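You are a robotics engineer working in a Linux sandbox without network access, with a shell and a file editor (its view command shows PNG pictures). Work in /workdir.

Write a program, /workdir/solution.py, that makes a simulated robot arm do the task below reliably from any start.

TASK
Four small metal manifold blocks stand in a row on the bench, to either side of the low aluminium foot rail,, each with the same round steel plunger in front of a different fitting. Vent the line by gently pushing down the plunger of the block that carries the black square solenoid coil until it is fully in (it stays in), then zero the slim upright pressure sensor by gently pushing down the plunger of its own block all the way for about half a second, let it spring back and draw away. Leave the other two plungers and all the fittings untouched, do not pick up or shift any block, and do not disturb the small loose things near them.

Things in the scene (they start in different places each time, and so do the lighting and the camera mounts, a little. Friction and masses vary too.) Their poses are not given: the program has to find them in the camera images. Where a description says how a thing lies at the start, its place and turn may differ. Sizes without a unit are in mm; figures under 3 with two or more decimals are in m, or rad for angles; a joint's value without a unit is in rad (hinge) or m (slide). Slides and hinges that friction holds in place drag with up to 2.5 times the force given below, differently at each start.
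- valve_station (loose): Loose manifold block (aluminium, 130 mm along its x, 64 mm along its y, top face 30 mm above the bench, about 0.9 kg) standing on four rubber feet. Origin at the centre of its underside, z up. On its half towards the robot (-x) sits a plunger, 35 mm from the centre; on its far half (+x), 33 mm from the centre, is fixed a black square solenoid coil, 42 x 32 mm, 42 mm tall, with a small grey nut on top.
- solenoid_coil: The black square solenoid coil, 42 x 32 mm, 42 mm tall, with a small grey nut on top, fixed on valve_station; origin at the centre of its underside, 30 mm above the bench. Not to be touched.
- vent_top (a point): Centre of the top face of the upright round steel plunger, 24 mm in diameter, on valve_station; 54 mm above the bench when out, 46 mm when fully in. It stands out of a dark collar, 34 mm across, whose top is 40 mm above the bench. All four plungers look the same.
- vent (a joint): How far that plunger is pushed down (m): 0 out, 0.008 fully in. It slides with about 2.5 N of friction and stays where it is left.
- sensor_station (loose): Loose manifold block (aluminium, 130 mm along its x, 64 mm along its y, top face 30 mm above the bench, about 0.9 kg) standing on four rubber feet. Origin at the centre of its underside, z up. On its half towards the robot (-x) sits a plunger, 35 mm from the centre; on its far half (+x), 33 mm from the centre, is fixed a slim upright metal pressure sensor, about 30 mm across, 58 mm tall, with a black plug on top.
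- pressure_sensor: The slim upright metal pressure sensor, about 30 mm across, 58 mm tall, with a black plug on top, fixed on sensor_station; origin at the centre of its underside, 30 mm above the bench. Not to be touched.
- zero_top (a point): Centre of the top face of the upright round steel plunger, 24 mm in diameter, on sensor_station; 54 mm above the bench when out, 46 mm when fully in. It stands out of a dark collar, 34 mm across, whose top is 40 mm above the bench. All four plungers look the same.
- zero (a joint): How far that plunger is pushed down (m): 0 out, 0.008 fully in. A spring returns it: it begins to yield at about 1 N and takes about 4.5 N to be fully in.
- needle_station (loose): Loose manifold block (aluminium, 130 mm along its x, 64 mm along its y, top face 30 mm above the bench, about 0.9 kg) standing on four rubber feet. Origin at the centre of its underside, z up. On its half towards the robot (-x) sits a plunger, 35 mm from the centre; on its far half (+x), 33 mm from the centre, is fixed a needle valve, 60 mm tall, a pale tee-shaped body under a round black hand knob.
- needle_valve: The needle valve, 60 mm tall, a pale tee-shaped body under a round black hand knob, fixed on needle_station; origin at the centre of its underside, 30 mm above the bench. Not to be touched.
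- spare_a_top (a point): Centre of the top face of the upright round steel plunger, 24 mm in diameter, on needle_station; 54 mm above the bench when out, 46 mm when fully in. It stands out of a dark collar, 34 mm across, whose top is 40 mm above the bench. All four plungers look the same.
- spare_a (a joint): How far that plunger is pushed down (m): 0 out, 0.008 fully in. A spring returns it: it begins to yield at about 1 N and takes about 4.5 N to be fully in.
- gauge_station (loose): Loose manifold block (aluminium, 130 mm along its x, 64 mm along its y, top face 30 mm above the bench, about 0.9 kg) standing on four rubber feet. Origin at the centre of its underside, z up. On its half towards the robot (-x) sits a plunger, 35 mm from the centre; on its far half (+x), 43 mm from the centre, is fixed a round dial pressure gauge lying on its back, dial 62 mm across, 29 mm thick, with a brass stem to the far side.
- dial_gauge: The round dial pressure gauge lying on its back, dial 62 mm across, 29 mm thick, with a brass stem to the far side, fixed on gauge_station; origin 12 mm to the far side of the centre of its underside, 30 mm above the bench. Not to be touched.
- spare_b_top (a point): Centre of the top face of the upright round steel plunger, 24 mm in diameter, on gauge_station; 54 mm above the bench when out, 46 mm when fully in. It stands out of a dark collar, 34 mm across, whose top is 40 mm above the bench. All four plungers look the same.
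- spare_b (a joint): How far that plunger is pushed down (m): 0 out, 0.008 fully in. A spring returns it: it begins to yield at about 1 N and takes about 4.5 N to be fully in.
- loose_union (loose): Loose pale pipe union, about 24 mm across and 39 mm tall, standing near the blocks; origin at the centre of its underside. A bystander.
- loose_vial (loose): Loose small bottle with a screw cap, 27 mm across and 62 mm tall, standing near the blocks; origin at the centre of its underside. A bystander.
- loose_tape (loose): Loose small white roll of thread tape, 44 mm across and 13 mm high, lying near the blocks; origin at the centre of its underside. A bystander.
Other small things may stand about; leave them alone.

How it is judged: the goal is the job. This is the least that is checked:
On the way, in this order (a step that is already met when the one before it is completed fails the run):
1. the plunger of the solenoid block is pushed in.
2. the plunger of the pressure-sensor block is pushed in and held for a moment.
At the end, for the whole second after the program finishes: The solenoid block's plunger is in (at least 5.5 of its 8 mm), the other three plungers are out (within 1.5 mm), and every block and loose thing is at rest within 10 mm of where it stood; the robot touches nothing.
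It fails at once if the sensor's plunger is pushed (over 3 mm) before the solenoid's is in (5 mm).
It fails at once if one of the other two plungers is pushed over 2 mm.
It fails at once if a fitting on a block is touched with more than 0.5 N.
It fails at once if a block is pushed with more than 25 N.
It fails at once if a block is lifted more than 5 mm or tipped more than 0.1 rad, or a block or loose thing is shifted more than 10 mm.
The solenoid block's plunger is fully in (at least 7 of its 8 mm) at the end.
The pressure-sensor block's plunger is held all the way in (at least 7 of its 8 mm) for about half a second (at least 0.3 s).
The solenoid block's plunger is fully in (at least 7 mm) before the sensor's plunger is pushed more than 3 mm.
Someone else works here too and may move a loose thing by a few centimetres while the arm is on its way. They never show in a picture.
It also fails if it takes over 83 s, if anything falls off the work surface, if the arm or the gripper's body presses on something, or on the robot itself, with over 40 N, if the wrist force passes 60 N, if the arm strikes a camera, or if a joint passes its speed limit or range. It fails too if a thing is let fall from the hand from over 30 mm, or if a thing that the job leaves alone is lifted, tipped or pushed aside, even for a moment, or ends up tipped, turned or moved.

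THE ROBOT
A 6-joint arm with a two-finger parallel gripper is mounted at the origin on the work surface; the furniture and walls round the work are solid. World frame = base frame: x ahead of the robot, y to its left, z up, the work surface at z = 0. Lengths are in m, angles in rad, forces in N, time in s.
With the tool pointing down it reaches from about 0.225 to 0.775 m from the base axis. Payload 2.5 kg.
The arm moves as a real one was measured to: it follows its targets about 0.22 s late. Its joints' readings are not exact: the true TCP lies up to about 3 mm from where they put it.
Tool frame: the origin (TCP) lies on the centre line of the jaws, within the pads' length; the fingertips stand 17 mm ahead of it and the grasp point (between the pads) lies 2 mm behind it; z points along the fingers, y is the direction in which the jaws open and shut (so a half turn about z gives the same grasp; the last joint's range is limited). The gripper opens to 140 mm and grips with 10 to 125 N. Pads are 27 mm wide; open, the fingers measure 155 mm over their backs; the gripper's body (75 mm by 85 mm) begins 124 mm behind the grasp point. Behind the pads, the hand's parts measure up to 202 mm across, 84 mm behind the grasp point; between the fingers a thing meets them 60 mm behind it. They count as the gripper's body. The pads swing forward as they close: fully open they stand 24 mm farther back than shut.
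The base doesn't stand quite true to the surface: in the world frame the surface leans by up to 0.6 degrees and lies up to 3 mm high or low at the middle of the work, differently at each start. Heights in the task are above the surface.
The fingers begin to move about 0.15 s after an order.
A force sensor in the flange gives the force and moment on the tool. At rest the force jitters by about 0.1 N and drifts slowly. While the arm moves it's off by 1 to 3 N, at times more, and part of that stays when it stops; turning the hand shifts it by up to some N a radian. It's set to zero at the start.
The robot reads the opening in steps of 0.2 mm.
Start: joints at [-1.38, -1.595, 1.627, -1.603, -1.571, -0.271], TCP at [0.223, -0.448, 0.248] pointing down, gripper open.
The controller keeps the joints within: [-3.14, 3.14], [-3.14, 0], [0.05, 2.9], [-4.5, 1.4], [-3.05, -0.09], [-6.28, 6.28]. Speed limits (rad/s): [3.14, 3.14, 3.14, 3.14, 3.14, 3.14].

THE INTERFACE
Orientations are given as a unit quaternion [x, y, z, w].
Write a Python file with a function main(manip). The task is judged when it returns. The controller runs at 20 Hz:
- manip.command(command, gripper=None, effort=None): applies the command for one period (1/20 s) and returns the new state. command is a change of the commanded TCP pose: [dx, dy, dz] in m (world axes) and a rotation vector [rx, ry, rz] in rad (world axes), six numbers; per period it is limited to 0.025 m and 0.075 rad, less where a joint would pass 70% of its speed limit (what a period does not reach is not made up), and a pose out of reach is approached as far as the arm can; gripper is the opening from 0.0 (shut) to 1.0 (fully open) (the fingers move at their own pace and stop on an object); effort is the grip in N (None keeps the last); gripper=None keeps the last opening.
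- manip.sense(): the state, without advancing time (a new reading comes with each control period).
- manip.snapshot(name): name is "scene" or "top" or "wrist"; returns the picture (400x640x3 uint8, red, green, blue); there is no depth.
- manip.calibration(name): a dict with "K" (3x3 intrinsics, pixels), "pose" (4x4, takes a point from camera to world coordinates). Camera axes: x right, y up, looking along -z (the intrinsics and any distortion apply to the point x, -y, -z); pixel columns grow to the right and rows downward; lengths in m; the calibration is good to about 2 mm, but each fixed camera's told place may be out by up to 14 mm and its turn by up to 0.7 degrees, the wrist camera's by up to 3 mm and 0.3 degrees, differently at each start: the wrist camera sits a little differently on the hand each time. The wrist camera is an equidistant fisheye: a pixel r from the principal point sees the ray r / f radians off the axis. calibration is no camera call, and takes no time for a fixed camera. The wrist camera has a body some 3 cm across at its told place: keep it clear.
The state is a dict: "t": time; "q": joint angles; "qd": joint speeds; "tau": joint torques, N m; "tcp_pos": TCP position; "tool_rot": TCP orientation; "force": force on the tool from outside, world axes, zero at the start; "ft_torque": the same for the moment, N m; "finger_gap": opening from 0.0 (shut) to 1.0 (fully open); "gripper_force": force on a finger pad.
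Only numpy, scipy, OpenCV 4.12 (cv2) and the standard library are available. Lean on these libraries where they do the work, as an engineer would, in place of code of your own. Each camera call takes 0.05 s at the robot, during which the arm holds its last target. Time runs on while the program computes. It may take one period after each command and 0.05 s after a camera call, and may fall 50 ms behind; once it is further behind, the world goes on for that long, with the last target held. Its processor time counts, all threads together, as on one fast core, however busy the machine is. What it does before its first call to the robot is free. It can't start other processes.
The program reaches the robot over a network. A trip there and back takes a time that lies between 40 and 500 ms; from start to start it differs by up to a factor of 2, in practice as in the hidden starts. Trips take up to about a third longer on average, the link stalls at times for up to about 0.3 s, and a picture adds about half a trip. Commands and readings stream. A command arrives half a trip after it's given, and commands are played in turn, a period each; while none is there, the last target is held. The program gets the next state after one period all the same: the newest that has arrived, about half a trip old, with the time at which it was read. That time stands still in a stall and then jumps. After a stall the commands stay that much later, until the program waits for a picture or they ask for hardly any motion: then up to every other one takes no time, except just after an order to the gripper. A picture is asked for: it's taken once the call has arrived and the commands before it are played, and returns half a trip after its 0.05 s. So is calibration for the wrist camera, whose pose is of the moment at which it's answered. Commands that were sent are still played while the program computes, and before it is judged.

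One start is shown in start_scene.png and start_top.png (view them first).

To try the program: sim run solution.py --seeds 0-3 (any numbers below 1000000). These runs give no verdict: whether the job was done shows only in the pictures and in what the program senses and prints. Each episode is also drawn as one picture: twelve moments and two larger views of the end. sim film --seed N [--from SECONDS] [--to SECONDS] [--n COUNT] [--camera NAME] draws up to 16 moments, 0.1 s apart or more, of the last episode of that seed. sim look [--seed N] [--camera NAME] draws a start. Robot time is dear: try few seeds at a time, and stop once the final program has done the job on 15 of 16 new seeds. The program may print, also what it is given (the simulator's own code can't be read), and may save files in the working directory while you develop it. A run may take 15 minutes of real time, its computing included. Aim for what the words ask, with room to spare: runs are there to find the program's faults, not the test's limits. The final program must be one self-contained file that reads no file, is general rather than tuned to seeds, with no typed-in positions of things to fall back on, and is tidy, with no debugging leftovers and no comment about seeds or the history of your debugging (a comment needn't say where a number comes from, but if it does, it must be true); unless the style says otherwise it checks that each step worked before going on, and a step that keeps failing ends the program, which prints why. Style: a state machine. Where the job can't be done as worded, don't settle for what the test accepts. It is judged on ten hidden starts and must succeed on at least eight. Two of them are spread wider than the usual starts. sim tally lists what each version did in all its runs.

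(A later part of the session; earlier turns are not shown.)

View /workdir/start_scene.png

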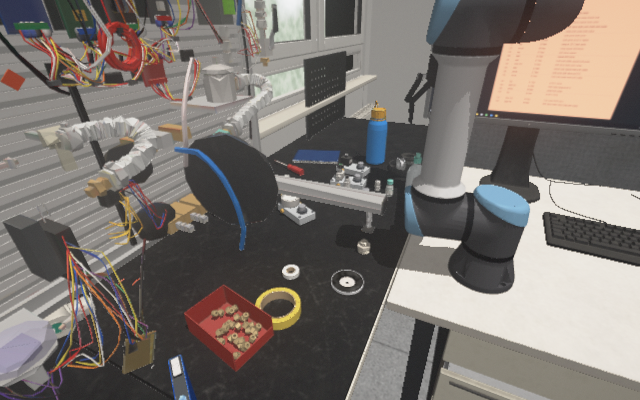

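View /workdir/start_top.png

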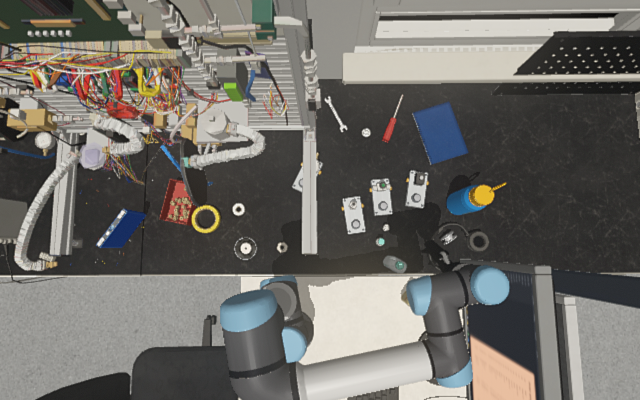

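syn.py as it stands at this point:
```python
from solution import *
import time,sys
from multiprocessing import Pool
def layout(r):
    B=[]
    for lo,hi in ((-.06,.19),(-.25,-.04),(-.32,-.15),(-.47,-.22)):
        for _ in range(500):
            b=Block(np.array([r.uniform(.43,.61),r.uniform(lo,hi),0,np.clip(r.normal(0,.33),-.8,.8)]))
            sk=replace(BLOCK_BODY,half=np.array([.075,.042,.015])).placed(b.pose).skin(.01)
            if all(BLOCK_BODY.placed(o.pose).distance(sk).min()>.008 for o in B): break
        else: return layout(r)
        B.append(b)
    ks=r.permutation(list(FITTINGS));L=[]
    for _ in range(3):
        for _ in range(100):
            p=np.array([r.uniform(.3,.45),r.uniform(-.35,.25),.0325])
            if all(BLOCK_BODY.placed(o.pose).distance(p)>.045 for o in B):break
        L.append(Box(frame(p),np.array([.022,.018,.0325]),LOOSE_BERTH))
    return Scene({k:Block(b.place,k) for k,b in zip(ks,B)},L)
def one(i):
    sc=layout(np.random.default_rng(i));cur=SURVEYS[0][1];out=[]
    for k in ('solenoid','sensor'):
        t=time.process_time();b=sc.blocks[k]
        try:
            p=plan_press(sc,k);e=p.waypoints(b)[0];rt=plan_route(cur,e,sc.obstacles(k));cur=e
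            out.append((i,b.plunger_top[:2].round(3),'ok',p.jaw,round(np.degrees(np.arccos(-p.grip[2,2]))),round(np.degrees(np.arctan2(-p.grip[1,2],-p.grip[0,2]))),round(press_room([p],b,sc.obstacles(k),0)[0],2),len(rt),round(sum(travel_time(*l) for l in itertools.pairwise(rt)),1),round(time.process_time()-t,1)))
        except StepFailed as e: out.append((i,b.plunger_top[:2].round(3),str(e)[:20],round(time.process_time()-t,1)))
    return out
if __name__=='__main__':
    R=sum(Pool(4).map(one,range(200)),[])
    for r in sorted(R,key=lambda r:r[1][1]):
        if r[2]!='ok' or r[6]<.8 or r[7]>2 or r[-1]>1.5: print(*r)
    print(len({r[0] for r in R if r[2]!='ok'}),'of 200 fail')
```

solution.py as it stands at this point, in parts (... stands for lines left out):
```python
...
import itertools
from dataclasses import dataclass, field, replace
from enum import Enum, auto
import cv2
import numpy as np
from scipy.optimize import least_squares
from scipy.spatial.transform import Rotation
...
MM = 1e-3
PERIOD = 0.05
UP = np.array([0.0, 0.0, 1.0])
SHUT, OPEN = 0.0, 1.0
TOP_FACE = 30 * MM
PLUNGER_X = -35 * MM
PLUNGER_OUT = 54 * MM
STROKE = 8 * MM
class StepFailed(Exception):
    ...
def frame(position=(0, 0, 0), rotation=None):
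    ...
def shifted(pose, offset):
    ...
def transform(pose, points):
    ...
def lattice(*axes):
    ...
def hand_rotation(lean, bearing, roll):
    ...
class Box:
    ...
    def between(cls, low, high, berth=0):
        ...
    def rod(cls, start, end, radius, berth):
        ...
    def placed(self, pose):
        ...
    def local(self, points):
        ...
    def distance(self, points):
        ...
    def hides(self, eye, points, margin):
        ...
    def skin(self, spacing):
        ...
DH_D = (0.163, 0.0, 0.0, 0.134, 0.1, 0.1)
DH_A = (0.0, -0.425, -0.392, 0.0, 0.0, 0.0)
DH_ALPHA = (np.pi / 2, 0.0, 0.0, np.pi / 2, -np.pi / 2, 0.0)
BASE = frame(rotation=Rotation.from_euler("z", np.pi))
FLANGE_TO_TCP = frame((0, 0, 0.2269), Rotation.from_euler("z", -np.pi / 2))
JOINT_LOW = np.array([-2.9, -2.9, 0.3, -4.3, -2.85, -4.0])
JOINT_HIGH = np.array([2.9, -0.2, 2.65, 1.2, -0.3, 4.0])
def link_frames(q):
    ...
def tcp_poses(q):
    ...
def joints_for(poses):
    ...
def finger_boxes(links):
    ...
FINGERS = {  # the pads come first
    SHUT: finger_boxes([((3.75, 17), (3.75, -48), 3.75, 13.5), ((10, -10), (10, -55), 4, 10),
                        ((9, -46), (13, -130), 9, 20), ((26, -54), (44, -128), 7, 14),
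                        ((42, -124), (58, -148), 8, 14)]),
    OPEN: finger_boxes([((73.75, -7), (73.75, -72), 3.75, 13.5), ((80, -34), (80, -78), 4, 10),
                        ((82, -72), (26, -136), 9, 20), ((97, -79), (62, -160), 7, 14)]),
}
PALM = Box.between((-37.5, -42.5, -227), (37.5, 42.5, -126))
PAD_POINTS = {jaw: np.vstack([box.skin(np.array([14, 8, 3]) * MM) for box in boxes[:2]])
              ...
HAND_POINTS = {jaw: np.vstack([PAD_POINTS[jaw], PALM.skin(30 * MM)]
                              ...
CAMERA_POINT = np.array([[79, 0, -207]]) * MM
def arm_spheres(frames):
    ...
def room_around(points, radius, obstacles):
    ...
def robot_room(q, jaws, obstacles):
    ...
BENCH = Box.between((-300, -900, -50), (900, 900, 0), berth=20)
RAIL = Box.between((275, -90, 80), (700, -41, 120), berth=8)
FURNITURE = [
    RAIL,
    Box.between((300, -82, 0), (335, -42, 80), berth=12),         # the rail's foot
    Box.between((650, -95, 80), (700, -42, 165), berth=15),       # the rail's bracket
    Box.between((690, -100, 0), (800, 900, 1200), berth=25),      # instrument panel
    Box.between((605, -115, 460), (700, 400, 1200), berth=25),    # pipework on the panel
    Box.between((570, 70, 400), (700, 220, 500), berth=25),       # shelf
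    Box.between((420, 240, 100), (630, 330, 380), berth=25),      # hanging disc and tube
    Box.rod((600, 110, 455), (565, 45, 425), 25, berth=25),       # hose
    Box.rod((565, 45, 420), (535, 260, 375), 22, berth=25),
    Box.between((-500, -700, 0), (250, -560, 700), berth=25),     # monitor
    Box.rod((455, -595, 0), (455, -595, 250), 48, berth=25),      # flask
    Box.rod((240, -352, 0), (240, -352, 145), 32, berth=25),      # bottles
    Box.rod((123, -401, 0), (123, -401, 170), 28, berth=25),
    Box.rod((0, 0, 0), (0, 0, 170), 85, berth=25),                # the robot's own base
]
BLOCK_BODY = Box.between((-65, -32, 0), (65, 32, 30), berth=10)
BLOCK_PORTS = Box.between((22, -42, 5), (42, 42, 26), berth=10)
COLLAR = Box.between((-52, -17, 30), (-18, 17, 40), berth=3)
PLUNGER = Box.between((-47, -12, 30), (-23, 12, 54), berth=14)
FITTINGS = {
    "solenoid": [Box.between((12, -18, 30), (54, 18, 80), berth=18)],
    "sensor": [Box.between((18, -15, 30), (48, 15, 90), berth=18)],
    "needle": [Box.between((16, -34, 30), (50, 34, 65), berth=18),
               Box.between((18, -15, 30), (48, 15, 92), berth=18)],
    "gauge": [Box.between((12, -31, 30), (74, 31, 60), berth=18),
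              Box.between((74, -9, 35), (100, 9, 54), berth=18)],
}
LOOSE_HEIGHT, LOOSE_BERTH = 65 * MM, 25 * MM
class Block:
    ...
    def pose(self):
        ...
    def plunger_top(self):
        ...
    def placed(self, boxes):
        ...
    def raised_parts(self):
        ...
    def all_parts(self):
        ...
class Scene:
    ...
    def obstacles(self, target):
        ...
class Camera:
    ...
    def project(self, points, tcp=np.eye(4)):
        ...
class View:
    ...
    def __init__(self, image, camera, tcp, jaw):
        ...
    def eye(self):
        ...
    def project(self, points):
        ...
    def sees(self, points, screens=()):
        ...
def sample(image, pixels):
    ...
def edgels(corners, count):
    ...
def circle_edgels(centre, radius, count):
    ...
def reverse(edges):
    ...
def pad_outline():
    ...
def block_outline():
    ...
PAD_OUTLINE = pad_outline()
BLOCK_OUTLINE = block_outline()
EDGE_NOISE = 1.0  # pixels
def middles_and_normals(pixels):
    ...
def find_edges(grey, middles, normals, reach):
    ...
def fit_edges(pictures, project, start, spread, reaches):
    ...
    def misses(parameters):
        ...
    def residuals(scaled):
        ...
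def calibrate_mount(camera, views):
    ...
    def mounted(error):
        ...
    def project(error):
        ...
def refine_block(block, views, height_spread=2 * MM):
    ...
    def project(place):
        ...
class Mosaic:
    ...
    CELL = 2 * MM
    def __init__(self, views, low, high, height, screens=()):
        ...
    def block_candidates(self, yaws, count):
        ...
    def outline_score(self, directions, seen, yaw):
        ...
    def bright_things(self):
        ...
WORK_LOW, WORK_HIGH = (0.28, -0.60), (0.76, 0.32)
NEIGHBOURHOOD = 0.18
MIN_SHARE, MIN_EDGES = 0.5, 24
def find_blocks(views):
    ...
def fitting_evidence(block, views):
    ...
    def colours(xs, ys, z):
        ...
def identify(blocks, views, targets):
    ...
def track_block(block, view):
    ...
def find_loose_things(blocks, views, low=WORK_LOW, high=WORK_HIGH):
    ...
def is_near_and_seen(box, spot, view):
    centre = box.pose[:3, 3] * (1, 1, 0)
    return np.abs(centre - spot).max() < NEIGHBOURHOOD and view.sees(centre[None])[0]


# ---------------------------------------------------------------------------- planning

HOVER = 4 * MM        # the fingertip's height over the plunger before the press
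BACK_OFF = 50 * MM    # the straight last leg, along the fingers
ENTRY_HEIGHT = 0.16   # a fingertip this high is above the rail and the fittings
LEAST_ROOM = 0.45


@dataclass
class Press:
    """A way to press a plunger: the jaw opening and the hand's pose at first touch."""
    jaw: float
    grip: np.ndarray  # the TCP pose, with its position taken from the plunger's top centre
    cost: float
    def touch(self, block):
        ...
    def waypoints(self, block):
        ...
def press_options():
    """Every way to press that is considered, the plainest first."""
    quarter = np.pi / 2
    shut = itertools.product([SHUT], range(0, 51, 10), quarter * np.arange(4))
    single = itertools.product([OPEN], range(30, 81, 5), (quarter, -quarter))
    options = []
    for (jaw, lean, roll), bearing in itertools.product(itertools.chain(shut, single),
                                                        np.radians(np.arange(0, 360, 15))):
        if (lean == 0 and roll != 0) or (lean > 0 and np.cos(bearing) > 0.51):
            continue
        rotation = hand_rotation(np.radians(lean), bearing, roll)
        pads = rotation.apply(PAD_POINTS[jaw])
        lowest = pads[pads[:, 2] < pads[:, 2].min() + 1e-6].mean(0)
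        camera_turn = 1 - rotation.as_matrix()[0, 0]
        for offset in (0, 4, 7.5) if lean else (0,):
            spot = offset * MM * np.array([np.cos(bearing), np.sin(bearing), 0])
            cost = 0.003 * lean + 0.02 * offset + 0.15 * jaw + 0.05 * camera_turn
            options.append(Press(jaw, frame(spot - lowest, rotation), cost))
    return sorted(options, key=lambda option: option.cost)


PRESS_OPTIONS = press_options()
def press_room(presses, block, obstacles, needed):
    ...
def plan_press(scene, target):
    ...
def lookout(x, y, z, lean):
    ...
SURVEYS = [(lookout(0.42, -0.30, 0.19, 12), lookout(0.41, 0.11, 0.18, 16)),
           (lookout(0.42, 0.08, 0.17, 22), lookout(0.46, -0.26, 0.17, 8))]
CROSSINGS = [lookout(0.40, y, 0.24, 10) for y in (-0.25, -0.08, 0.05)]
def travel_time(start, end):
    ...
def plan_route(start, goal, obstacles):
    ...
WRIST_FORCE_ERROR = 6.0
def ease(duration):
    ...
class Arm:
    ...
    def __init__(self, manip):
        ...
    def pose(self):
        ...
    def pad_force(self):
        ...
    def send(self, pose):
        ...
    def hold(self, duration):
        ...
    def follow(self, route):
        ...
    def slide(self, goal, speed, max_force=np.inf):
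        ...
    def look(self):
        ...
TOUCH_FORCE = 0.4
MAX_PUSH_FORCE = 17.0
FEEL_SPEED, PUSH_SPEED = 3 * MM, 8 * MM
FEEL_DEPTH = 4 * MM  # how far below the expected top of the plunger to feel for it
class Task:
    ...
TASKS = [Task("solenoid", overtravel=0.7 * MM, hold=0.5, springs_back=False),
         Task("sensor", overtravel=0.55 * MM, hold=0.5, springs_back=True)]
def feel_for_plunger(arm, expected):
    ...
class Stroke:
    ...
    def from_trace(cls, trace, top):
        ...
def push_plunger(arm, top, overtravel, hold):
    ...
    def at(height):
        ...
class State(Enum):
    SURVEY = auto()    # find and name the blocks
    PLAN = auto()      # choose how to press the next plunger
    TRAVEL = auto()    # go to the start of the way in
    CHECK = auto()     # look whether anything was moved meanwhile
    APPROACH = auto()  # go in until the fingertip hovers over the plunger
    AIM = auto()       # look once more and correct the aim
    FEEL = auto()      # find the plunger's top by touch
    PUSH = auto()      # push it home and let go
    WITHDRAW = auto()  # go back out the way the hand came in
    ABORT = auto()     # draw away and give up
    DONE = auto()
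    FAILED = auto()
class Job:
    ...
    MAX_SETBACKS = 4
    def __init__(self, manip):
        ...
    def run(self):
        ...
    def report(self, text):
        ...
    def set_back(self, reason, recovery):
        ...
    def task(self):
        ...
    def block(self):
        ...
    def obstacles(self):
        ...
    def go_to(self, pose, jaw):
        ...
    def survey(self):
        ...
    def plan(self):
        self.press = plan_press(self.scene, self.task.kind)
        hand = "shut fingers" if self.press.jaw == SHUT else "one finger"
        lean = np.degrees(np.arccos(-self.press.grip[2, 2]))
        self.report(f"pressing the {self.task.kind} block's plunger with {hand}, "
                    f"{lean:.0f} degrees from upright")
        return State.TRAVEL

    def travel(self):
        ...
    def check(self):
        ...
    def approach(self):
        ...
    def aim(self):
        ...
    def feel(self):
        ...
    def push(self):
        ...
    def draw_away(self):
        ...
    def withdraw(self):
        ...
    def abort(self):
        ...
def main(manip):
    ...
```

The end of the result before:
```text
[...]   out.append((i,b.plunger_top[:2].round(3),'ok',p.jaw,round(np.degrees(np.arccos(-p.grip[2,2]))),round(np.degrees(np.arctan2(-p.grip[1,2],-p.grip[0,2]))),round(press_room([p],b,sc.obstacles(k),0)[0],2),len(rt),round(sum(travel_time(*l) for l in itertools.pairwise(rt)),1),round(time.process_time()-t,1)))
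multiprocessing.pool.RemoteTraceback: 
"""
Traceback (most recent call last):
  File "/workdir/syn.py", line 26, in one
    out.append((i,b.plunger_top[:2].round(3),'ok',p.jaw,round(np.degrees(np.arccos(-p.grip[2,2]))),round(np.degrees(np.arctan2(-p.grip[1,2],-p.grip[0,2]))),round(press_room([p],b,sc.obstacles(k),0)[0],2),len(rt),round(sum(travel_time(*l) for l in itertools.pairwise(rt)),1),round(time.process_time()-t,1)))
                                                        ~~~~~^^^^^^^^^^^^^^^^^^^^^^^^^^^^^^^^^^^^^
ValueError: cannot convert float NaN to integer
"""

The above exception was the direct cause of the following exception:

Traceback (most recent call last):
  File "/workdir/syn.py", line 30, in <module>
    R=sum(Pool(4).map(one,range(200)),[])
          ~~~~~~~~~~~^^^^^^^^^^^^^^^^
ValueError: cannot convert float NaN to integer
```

```bash
cd /workdir; python3 - <<'E'
s=open('solution.py').read()
def rep(a,b):
    global s
    assert s.count(a)==1,a
    s=s.replace(a,b)
rep("    jaw: float\n    grip","    jaw: float\n    lean: int  # degrees from upright\n    grip")
rep("Press(jaw, frame","Press(jaw, lean, frame")
rep("        lean = np.degrees(np.arccos(-self.press.grip[2, 2]))\n","")
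rep("{lean:.0f}","{self.press.lean}")
open('solution.py','w').write(s)
E
sed -i 's/round(np.degrees(np.arccos(-p.grip\[2,2\])))/p.lean/' syn.py; OMP_NUM_THREADS=1 python3 syn.py
```

```text
49 [ 0.541 -0.476] ok 0.0 0 -165 1.6 3 3.3 0.4
53 [ 0.411 -0.476] ok 0.0 10 60 1.35 3 3.2 0.3
12 [ 0.55  -0.475] ok 0.0 0 180 1.33 3 3.3 0.4
6 [ 0.539 -0.472] ok 0.0 0 -165 1.6 3 3.3 0.5
97 [ 0.565 -0.466] ok 0.0 0 180 1.6 3 3.3 0.4
13 [ 0.571 -0.464] ok 0.0 0 180 1.6 3 3.3 0.5
42 [ 0.425 -0.46 ] ok 0.0 0 -120 1.37 3 3.2 0.4
183 [ 0.555 -0.46 ] ok 0.0 0 180 1.6 3 3.3 0.3
169 [ 0.449 -0.459] ok 0.0 0 -120 1.4 3 3.2 0.3
144 [ 0.425 -0.458] ok 0.0 0 -120 1.46 3 3.2 0.4
7 [ 0.53  -0.457] ok 0.0 0 -165 1.6 3 3.2 0.5
191 [ 0.563 -0.453] ok 0.0 0 180 1.6 3 3.2 0.4
23 [ 0.567 -0.452] ok 0.0 0 180 1.6 3 3.5 0.4
87 [ 0.455 -0.447] ok 0.0 0 135 1.47 3 3.1 0.4
0 [ 0.569 -0.444] ok 0.0 0 180 1.6 3 3.2 0.4
88 [ 0.512 -0.438] ok 0.0 0 -165 1.6 3 3.1 0.4
116 [ 0.505 -0.436] ok 0.0 0 -165 1.47 3 3.1 0.6
159 [ 0.458 -0.432] ok 0.0 0 -150 1.28 3 3.0 0.3
156 [ 0.473 -0.423] ok 0.0 0 150 1.24 3 2.7 0.5
5 [ 0.542 -0.421] ok 0.0 0 180 1.6 3 3.1 0.6
133 [ 0.463 -0.416] ok 0.0 0 -165 1.23 3 3.0 0.4
14 [ 0.575 -0.414] ok 0.0 0 180 1.6 3 3.1 0.5
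58 [ 0.476 -0.414] ok 0.0 0 180 1.22 3 3.0 0.5
120 [ 0.458 -0.414] ok 0.0 0 180 1.2 3 3.0 0.5
155 [ 0.46  -0.414] ok 0.0 0 180 1.21 3 3.0 0.5
130 [ 0.523 -0.413] ok 0.0 0 180 1.6 3 3.0 0.4
30 [ 0.502 -0.412] ok 0.0 0 180 1.54 3 3.3 0.6
141 [ 0.447 -0.411] ok 0.0 0 180 1.32 3 3.0 0.5
115 [ 0.565 -0.407] ok 0.0 0 180 1.6 3 3.1 0.6
36 [ 0.449 -0.406] ok 0.0 0 180 1.54 3 2.9 0.5
136 [ 0.502 -0.406] ok 0.0 0 180 1.6 3 3.0 0.5
33 [ 0.489 -0.402] ok 0.0 0 180 1.6 3 3.0 0.6
43 [ 0.396 -0.399] ok 0.0 0 180 1.6 3 2.9 0.5
179 [ 0.503 -0.399] ok 0.0 0 180 1.6 3 3.3 0.4
34 [ 0.48  -0.395] ok 0.0 0 180 1.6 3 2.9 0.5
148 [ 0.574 -0.394] ok 0.0 0 180 1.6 3 3.1 0.6
178 [ 0.576 -0.386] ok 0.0 0 180 1.6 3 2.9 0.6
28 [ 0.537 -0.384] ok 0.0 0 180 1.6 3 3.0 0.5
190 [ 0.57  -0.358] ok 0.0 0 180 1.6 3 3.2 0.7
41 [ 0.456 -0.356] ok 0.0 0 180 1.6 3 2.8 0.5
27 [ 0.537 -0.354] ok 0.0 0 180 1.6 3 2.8 0.6
129 [ 0.57  -0.345] ok 0.0 0 180 1.6 3 2.9 0.6
26 [ 0.548 -0.333] ok 0.0 0 180 1.6 3 2.8 0.7
17 [ 0.559 -0.324] ok 0.0 0 180 1.6 3 2.8 0.6
61 [ 0.48  -0.316] ok 0.0 0 180 1.58 3 3.1 0.6
79 [ 0.535 -0.315] ok 0.0 0 180 1.6 3 2.7 0.7
172 [ 0.548 -0.315] ok 0.0 0 180 1.6 3 3.7 0.6
197 [ 0.572 -0.315] ok 0.0 0 180 1.6 3 2.8 0.6
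166 [ 0.53  -0.314] ok 0.0 0 180 1.6 3 2.7 0.7
38 [ 0.485 -0.312] ok 0.0 0 180 1.6 3 2.6 0.6
46 [ 0.525 -0.311] ok 0.0 0 180 1.6 3 2.7 0.7
71 [ 0.521 -0.31 ] ok 0.0 0 180 1.6 3 2.7 1.0
100 [ 0.512 -0.31 ] ok 0.0 0 180 1.6 3 2.7 0.5
150 [ 0.544 -0.31 ] ok 0.0 0 180 1.6 3 2.7 0.6
73 [ 0.541 -0.308] ok 0.0 0 180 1.6 3 2.7 0.7
81 [ 0.479 -0.301] ok 0.0 0 180 1.6 3 2.6 0.6
118 [ 0.553 -0.301] ok 0.0 0 180 1.6 3 2.7 0.6
86 [ 0.568 -0.3  ] ok 0.0 0 180 1.6 3 2.7 0.6
145 [ 0.516 -0.3  ] ok 0.0 0 180 1.6 3 2.6 0.6
21 [ 0.471 -0.298] ok 0.0 0 180 1.6 3 2.6 0.6
107 [ 0.545 -0.296] ok 0.0 0 180 1.6 3 2.7 0.5
24 [ 0.555 -0.291] ok 0.0 0 180 1.6 3 2.7 0.6
161 [ 0.539 -0.289] ok 0.0 0 180 1.6 3 2.6 0.6
198 [ 0.478 -0.288] ok 0.0 0 180 1.58 3 2.5 0.6
110 [ 0.56  -0.286] ok 0.0 0 180 1.6 3 2.7 0.5
77 [ 0.545 -0.285] ok 0.0 0 180 1.6 3 2.6 0.6
173 [ 0.538 -0.284] ok 0.0 0 180 1.6 3 2.4 0.7
121 [ 0.485 -0.279] ok 0.0 0 180 1.6 3 2.5 0.6
138 [ 0.515 -0.276] ok 0.0 0 180 1.6 3 2.5 0.6
140 [ 0.481 -0.273] ok 0.0 0 180 1.6 3 2.5 0.6
112 [ 0.544 -0.272] ok 0.0 0 180 1.6 3 2.8 0.6
188 [ 0.518 -0.266] ok 0.0 0 180 1.6 3 3.2 0.6
9 [ 0.477 -0.253] ok 0.0 0 180 1.6 3 2.4 0.6
93 [ 0.57  -0.248] ok 0.0 0 180 1.6 3 2.6 0.6
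54 [ 0.502 -0.246] ok 0.0 0 180 1.6 3 2.4 0.6
11 [ 0.556 -0.243] ok 0.0 10 165 1.18 3 3.1 0.6
72 [ 0.498 -0.243] ok 0.0 0 180 1.6 3 2.4 0.7
94 [ 0.57 -0.24] ok 0.0 0 180 1.6 3 2.6 0.6
168 [ 0.576 -0.232] ok 0.0 0 180 1.6 3 3.0 0.7
35 [ 0.565 -0.23 ] ok 0.0 0 180 1.6 3 2.5 0.6
196 [ 0.562 -0.229] ok 0.0 0 180 1.6 3 2.5 0.5
122 [ 0.535 -0.227] ok 0.0 0 180 1.6 3 2.4 0.6
44 [ 0.57  -0.223] ok 0.0 0 180 1.6 3 2.5 0.6
63 [ 0.488 -0.22 ] ok 0.0 0 180 1.6 3 2.3 0.6
189 [ 0.544 -0.215] ok 0.0 0 180 1.6 3 2.4 0.6
64 [ 0.573 -0.21 ] ok 0.0 0 180 1.54 3 2.5 0.5
126 [ 0.575 -0.209] ok 0.0 0 150 1.31 3 2.5 0.6
80 [ 0.506 -0.199] ok 0.0 0 180 1.6 3 2.3 0.7
50 [ 0.57  -0.198] ok 0.0 10 180 1.44 3 3.4 0.6
163 [ 0.539 -0.197] ok 0.0 0 180 1.6 3 2.4 0.6
101 [ 0.502 -0.192] ok 0.0 0 180 1.6 3 2.2 0.6
51 [ 0.54  -0.191] ok 0.0 0 180 1.53 3 2.4 0.7
32 [ 0.577 -0.184] ok 0.0 10 -90 1.55 3 2.8 0.6
65 [ 0.503 -0.183] ok 0.0 0 180 1.6 3 2.2 0.6
105 [ 0.488 -0.179] ok 0.0 0 180 1.6 3 3.2 0.6
113 [ 0.516 -0.179] ok 0.0 0 180 1.6 3 2.2 0.7
78 [ 0.546 -0.168] ok 0.0 10 -90 1.6 3 2.3 0.6
177 [ 0.488 -0.166] ok 0.0 0 180 1.6 3 2.1 0.6
20 [ 0.49  -0.158] ok 0.0 0 180 1.6 3 2.1 0.5
153 [ 0.551 -0.158] ok 0.0 10 -90 1.6 3 2.3 0.5
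82 [ 0.573 -0.156] ok 0.0 10 -90 1.6 3 2.4 0.5
60 [ 0.499 -0.149] ok 0.0 0 180 1.6 3 2.1 0.6
149 [ 0.53  -0.143] ok 0.0 10 -90 1.6 3 2.1 0.7
137 [ 0.509 -0.14 ] ok 0.0 0 180 1.47 3 2.1 0.6
22 [ 0.517 -0.136] ok 0.0 10 -90 1.6 3 2.1 0.5
66 [ 0.511 -0.136] ok 0.0 0 180 1.39 3 2.1 0.5
103 [ 0.477 -0.134] ok 0.0 0 180 1.34 3 2.0 0.6
124 [ 0.53  -0.119] ok 0.0 20 -90 1.6 3 2.1 0.4
184 [ 0.531 -0.102] ok 0.0 30 -90 1.19 3 2.1 0.4
143 [ 0.513 -0.101] ok 0.0 40 -90 1.29 3 2.1 0.6
147 [ 0.494 -0.092] ok 1.0 35 -90 1.26 3 1.9 1.2
171 [ 0.444 -0.081] ok 1.0 70 -90 1.27 3 3.5 1.0
181 [ 0.505 -0.074] ok 1.0 75 -90 1.2 2 2.1 1.7
187 [ 0.45  -0.073] ok 1.0 75 -90 1.15 3 2.8 1.1
91 [ 0.448 -0.072] ok 1.0 55 -90 0.58 2 1.6 1.4
85 [ 0.481 -0.07 ] ok 1.0 70 -105 0.91 3 2.6 1.7
139 [ 0.41  -0.062] ok 1.0 80 -75 1.15 3 3.0 1.2
18 [ 0.412 -0.057] ok 1.0 80 -75 1.03 3 3.0 1.3
146 [ 0.456 -0.055] ok 1.0 75 -105 0.65 2 2.1 1.6
178 [ 0.532 -0.049] ok 1.0 80 -105 0.7 2 2.2 1.5
83 [ 0.452 -0.048] ok 1.0 60 120 0.87 2 1.8 1.6
120 [ 0.549 -0.046] ok 1.0 75 135 0.73 3 3.7 1.5
144 [ 0.538 -0.043] ok 1.0 65 135 0.87 3 3.9 1.6
159 [ 0.447 -0.043] ok 1.0 40 105 0.94 3 2.7 1.4
46 [ 0.558 -0.038] ok 1.0 65 135 1.21 3 3.1 1.4
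130 [ 0.478 -0.032] ok 1.0 45 120 1.15 3 2.8 1.2
166 [ 0.527 -0.032] ok 1.0 60 135 1.26 3 3.0 1.2
86 [ 0.507 -0.024] ok 0.0 40 135 1.3 3 2.8 1.2
81 [0.474 0.001] ok 0.0 10 150 1.58 3 2.6 0.5
135 [0.494 0.012] ok 0.0 10 -105 1.21 3 2.2 0.4
196 [0.557 0.029] ok 0.0 20 -120 1.44 3 1.9 0.2
35 [0.458 0.042] ok 0.0 10 -105 1.6 3 2.3 0.5
151 [0.486 0.043] ok 0.0 10 -120 1.25 3 1.9 0.3
134 [0.57  0.061] ok 0.0 30 -120 1.58 3 2.1 0.3
45 [0.498 0.071] ok 0.0 20 -105 1.6 3 2.3 0.3
71 [0.441 0.073] ok 0.0 0 135 1.38 3 3.2 0.6
108 [0.557 0.076] ok 0.0 30 -105 1.58 3 2.4 0.2
186 [0.498 0.082] ok 0.0 20 -105 1.44 3 2.3 0.3
184 [0.398 0.085] ok 0.0 0 180 1.52 3 2.1 0.4
169 [0.485 0.113] ok 0.0 10 -150 1.37 3 4.1 0.3
171 [0.414 0.124] ok 0.0 0 135 1.31 3 2.3 0.5
198 [0.541 0.134] ok 0.0 20 -150 1.27 3 3.3 0.3
61 [0.463 0.139] ok 0.0 10 -135 1.39 3 2.2 0.2
50 [0.538 0.141] ok 0.0 20 -150 1.25 3 2.5 0.3
95 [0.501 0.146] ok 0.0 20 -135 1.6 3 2.1 0.2
47 [0.535 0.149] ok 0.0 20 -150 1.22 3 3.2 0.3
138 [0.502 0.152] ok 0.0 20 -135 1.6 3 3.1 0.3
172 [0.428 0.159] ok 0.0 10 -150 1.2 3 2.6 0.3
15 [0.524 0.16 ] ok 0.0 20 -150 1.36 3 2.5 0.2
7 [0.508 0.167] ok 0.0 20 -135 1.24 3 3.6 0.3
19 [0.471 0.167] ok 0.0 20 -135 1.27 3 2.2 0.3
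105 [0.517 0.167] ok 0.0 20 -150 1.46 3 2.5 0.2
78 [0.471 0.173] ok 0.0 20 -150 1.3 3 3.3 0.3
118 [0.563 0.173] ok 0.0 30 -135 1.37 3 3.2 0.4
76 [0.542 0.175] ok 0.0 30 -135 1.59 3 2.3 0.3
126 [0.397 0.183] ok 0.0 20 -165 1.24 3 2.8 0.3
179 [0.561 0.184] ok 0.0 30 -135 1.25 3 3.0 0.4
0 of 200 fail
```

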